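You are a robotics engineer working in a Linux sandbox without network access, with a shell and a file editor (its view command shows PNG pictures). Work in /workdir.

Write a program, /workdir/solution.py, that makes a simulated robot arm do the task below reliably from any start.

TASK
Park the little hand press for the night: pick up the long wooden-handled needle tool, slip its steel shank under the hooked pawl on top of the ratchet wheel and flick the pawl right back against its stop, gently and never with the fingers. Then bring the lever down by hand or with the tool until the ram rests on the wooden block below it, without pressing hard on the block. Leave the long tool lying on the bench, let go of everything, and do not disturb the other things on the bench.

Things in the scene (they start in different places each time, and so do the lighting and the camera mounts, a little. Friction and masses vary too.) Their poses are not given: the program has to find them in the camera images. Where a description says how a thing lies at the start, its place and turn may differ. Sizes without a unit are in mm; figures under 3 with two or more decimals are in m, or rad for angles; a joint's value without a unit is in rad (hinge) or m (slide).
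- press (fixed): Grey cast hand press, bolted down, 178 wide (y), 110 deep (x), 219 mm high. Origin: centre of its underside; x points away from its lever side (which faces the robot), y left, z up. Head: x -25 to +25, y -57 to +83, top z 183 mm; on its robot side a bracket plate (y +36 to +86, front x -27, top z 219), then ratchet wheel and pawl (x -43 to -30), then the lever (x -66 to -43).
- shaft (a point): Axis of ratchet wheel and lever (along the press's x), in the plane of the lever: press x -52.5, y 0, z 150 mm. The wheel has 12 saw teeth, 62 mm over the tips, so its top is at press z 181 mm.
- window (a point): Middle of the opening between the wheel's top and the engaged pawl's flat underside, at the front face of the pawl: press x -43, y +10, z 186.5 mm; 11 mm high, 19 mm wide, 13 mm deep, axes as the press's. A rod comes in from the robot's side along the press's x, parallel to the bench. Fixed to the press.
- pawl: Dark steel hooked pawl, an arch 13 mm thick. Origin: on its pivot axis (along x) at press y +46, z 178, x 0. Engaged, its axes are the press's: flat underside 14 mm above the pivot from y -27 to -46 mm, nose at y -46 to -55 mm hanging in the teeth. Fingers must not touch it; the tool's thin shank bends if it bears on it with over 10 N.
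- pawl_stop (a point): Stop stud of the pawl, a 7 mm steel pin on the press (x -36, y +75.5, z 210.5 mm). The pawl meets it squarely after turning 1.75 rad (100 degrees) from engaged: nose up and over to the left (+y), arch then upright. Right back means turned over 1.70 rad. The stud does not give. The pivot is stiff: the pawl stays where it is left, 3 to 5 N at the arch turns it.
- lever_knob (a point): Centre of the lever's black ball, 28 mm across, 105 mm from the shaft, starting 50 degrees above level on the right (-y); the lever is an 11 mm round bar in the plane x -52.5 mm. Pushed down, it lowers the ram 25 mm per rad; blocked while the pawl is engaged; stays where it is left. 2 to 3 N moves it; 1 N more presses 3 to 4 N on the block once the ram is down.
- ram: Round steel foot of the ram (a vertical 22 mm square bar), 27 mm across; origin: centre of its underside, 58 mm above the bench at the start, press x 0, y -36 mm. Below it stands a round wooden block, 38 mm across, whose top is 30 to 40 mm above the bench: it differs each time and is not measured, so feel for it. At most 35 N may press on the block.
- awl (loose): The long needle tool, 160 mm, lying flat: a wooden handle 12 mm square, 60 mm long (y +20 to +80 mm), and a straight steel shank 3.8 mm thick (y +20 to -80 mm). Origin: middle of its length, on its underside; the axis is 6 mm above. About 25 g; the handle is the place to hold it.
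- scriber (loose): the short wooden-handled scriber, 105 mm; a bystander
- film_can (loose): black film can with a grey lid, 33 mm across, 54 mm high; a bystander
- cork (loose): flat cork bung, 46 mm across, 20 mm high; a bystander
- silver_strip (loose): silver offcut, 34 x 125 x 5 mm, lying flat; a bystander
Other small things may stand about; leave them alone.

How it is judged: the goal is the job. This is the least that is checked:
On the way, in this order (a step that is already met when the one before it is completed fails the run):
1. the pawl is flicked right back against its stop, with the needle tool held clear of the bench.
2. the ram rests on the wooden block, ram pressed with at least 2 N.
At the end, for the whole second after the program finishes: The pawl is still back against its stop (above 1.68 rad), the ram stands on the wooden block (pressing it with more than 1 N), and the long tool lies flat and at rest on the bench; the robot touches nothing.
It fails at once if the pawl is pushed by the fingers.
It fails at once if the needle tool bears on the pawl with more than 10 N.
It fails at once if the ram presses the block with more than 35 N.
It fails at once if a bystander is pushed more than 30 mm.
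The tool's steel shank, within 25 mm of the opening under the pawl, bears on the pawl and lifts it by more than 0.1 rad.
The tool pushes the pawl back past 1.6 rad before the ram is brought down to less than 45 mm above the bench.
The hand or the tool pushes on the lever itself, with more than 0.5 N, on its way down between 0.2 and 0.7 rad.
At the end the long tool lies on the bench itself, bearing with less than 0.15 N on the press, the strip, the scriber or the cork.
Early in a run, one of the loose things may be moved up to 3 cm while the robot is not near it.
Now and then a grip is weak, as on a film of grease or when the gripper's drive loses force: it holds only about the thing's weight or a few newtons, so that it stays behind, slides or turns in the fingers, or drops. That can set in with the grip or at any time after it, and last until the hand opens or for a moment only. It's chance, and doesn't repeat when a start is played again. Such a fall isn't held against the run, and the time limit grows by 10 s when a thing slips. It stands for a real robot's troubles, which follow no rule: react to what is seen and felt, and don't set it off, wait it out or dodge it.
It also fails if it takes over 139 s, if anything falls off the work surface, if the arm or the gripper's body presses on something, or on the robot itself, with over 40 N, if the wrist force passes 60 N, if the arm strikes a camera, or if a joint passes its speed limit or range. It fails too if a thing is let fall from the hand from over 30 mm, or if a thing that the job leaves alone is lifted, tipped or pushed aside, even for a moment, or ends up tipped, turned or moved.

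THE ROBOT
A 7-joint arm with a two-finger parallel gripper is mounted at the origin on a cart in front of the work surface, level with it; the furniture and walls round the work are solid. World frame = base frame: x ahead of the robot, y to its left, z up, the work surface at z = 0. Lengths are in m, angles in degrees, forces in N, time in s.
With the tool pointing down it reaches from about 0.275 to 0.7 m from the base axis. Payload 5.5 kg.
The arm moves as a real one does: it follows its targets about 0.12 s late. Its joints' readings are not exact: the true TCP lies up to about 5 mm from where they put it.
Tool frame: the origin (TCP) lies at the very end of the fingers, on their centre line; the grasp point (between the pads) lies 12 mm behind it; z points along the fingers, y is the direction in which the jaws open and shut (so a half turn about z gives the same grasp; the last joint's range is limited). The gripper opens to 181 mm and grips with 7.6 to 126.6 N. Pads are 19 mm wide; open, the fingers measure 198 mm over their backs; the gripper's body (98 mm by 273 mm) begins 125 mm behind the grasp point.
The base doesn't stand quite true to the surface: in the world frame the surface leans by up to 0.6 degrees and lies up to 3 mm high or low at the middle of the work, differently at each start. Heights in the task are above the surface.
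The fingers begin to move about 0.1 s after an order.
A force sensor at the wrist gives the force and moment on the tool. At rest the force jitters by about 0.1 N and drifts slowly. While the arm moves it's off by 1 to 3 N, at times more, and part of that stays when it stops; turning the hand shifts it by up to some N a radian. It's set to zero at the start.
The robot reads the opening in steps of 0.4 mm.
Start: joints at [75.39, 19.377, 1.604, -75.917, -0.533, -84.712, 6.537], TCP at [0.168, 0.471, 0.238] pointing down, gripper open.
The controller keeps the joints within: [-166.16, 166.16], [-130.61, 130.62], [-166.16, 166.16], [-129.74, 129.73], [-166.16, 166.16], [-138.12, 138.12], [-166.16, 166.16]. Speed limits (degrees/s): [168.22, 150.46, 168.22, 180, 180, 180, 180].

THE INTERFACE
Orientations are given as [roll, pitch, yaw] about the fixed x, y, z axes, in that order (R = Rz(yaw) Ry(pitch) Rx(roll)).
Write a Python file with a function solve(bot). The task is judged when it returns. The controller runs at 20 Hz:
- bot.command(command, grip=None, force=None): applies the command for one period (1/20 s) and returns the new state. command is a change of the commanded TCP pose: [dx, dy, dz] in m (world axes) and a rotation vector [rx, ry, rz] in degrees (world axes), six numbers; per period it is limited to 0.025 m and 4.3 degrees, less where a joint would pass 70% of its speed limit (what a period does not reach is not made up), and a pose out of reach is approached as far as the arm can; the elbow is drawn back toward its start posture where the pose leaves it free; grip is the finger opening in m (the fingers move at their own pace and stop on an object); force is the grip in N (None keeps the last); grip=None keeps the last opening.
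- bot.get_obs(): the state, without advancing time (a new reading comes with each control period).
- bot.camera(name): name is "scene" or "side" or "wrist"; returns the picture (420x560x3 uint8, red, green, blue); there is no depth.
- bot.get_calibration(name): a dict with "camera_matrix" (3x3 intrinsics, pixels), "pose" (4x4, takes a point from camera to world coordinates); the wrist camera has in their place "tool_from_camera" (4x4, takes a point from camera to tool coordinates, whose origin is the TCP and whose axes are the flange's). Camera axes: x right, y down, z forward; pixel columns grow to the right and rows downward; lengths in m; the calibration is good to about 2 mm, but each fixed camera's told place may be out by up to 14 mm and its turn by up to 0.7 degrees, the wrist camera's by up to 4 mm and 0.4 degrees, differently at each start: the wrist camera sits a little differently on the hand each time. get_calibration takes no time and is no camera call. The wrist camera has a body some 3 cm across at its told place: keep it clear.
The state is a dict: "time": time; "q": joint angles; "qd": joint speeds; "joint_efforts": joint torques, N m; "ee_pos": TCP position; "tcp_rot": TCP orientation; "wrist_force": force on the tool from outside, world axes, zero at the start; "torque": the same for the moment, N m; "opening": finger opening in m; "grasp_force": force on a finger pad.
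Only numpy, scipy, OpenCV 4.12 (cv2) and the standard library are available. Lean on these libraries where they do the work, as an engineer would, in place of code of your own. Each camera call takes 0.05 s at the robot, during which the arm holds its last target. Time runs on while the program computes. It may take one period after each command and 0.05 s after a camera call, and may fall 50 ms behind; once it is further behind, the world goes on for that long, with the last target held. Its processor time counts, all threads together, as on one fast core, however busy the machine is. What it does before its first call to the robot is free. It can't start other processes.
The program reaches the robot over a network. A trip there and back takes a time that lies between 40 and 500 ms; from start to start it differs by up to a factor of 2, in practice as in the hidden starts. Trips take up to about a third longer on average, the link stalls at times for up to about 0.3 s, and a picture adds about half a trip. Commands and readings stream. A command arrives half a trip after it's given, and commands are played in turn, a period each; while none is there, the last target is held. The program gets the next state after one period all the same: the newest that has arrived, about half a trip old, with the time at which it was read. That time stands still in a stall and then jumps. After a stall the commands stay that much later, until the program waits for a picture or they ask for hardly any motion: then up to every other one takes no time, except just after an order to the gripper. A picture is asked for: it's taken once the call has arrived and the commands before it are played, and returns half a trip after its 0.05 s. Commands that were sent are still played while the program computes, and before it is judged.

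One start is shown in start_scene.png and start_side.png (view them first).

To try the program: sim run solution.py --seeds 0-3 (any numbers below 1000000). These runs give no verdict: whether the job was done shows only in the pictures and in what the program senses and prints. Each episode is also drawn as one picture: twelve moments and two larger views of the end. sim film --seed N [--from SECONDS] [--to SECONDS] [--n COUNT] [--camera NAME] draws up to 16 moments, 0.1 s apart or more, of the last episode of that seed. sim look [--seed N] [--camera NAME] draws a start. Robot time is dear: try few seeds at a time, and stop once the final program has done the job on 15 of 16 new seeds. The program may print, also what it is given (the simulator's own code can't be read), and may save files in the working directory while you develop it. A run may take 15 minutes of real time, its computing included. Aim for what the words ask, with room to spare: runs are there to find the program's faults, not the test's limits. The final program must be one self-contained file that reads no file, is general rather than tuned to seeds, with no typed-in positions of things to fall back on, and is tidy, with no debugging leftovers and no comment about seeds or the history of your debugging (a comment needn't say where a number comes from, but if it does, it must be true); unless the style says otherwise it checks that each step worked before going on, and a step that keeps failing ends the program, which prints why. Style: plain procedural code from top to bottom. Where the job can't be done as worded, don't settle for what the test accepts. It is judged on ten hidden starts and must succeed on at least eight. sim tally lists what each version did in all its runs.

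```bash
cd /workdir; ls -la; sim --help; nproc; python3 -c "import cv2,scipy;print(cv2.__version__,scipy.__version__)"
```

View /workdir/start_scene.png

View /workdir/start_side.png

```text
total 752
drwxr-xr-x  3 agent agent   4096 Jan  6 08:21 .
drwxr-xr-x 23 root  root    4096 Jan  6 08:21 ..
drwxr-xr-x  2 agent agent   4096 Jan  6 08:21 pics
-rw-r--r--  1 agent agent 339329 Jan  1  1970 start_scene.png
-rw-r--r--  1 agent agent 416414 Jan  1  1970 start_side.png
usage: sim [-h] {run,look,film,tally} ...

positional arguments:
  {run,look,film,tally}

options:
  -h, --help            show this help message and exit
4
4.12.0 1.16.1
```

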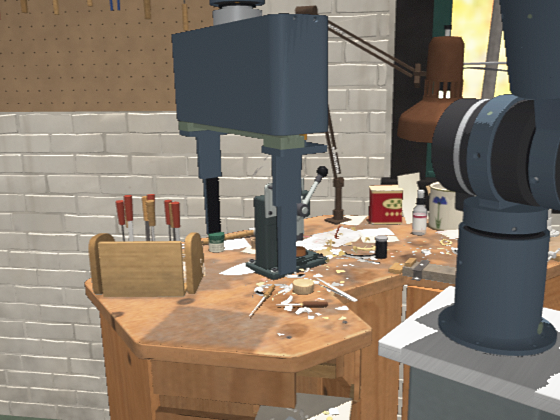

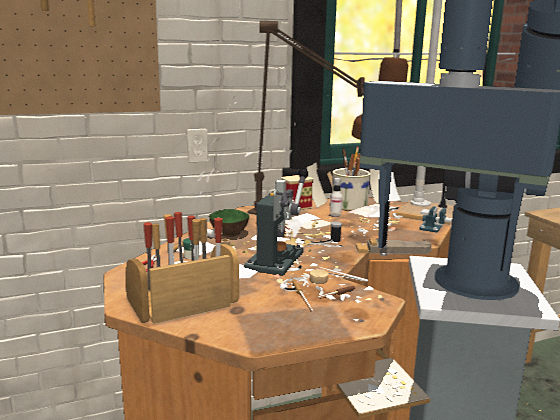

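```bash
cd /workdir; ls pics; for c in run look film tally; do sim $c --help; done; sim look --seed 0 --camera wrist; sim tally
```

```text
usage: sim run [-h] [--seeds SEEDS] [--film] program

positional arguments:
  program

options:
  -h, --help     show this help message and exit
  --seeds SEEDS
  --film
usage: sim look [-h] [--seed SEED] [--camera CAMERA]

options:
  -h, --help       show this help message and exit
  --seed SEED
  --camera CAMERA
usage: sim film [-h] [--seed SEED] [--from START] [--to STOP] [--n N]
                [--camera CAMERA]

options:
  -h, --help       show this help message and exit
  --seed SEED
  --from START
  --to STOP
  --n N
  --camera CAMERA
usage: sim tally [-h] [program]

positional arguments:
  program

options:
  -h, --help  show this help message and exit
picture: /workdir/pics/look_1.png
no runs yet
```

View /workdir/pics/look_1.png

```bash
cd /workdir; mkdir -p d; cat > p0.py <<'E'
import numpy as np, cv2, pickle
np.set_printoptions(precision=4,suppress=True)
def solve(bot):
    print(bot.get_obs())
    for n in ("scene","side","wrist"):
        print(n,bot.get_calibration(n))
    for i in range(10):
        print(bot.command([0]*6)['time'])
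    bot.camera('wrist')
    print(bot.get_obs()['time'])
E
sim run p0.py --seeds 0
```

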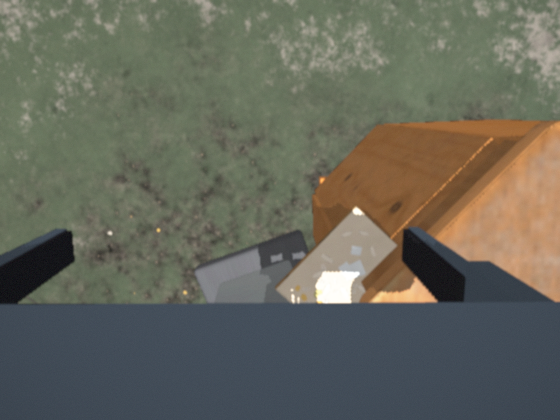

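```text
seed 0: ran (2.37 s)
  peaks (forces smoothed over 0.04 s; joint_speed as a share of its limit): {'wrist_N': 0.05, 'joint_speed': 0.0}
  printed:
    {'time': 0.0, 'q': array([ 75.389 ,  19.4045,   1.6107, -75.9474,  -0.5273, -84.7137,
             6.539 ]), 'qd': array([-0.0963, -0.0339, -0.0724, -0.0033,  0.0382,  0.1474,  0.0164]), 'joint_efforts': array([ -0.0288, -55.5259,  -3.4664,  34.4916,  -1.7517,  -0.0522,
             0.013 ]), 'ee_pos': array([0.1674, 0.4708, 0.2381]), 'tcp_rot': array([-179.9966,    0.0591,   70.4184]), 'wrist_force': array([0., 0., 0.]), 'torque': array([-0.0028, -0.0018, -0.0042]), 'grasp_force': 0.0, 'opening': 0.180695}
    scene {'camera_matrix': array([[546.8084,   0.    , 280.8143],
           [  0.    , 546.8084, 209.4605],
           [  0.    ,   0.    ,   1.    ]]), 'pose': array([[-0.8066, -0.1285,  0.577 , -0.2758],
           [-0.5904,  0.2225, -0.7758,  0.9419],
           [-0.0287, -0.9664, -0.2553,  0.459 ],
           [ 0.    ,  0.    ,  0.    ,  1.    ]])}
    side {'camera_matrix': array([[538.7356,   0.    , 285.9055],
           [  0.    , 538.7356, 210.5927],
           [  0.    ,   0.    ,   1.    ]]), 'pose': array([[-0.9934, -0.0264,  0.112 ,  0.3051],
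           [-0.1148,  0.3001, -0.947 ,  1.2618],
           [-0.0086, -0.9535, -0.3011,  0.5461],
           [ 0.    ,  0.    ,  0.    ,  1.    ]])}
    wrist {'camera_matrix': array([[456.0009,   0.    , 277.4967],
           [  0.    , 456.0009, 202.0966],
           [  0.    ,   0.    ,   1.    ]]), 'tool_from_camera': array([[ 0.0007, -0.9818, -0.1902,  0.0662],
           [ 1.    ,  0.0006,  0.0005,  0.0227],
           [-0.0004, -0.1902,  0.9818, -0.2439],
           [ 0.    ,  0.    ,  0.    ,  1.    ]])}
    0.0
    0.0
    0.0
    0.025
    0.075
    0.15
    0.1917
    0.2417
    0.2667
    0.3333
    0.9167
seed 0 drawn, picture: /workdir/pics/film_1_0.png
1 run
```

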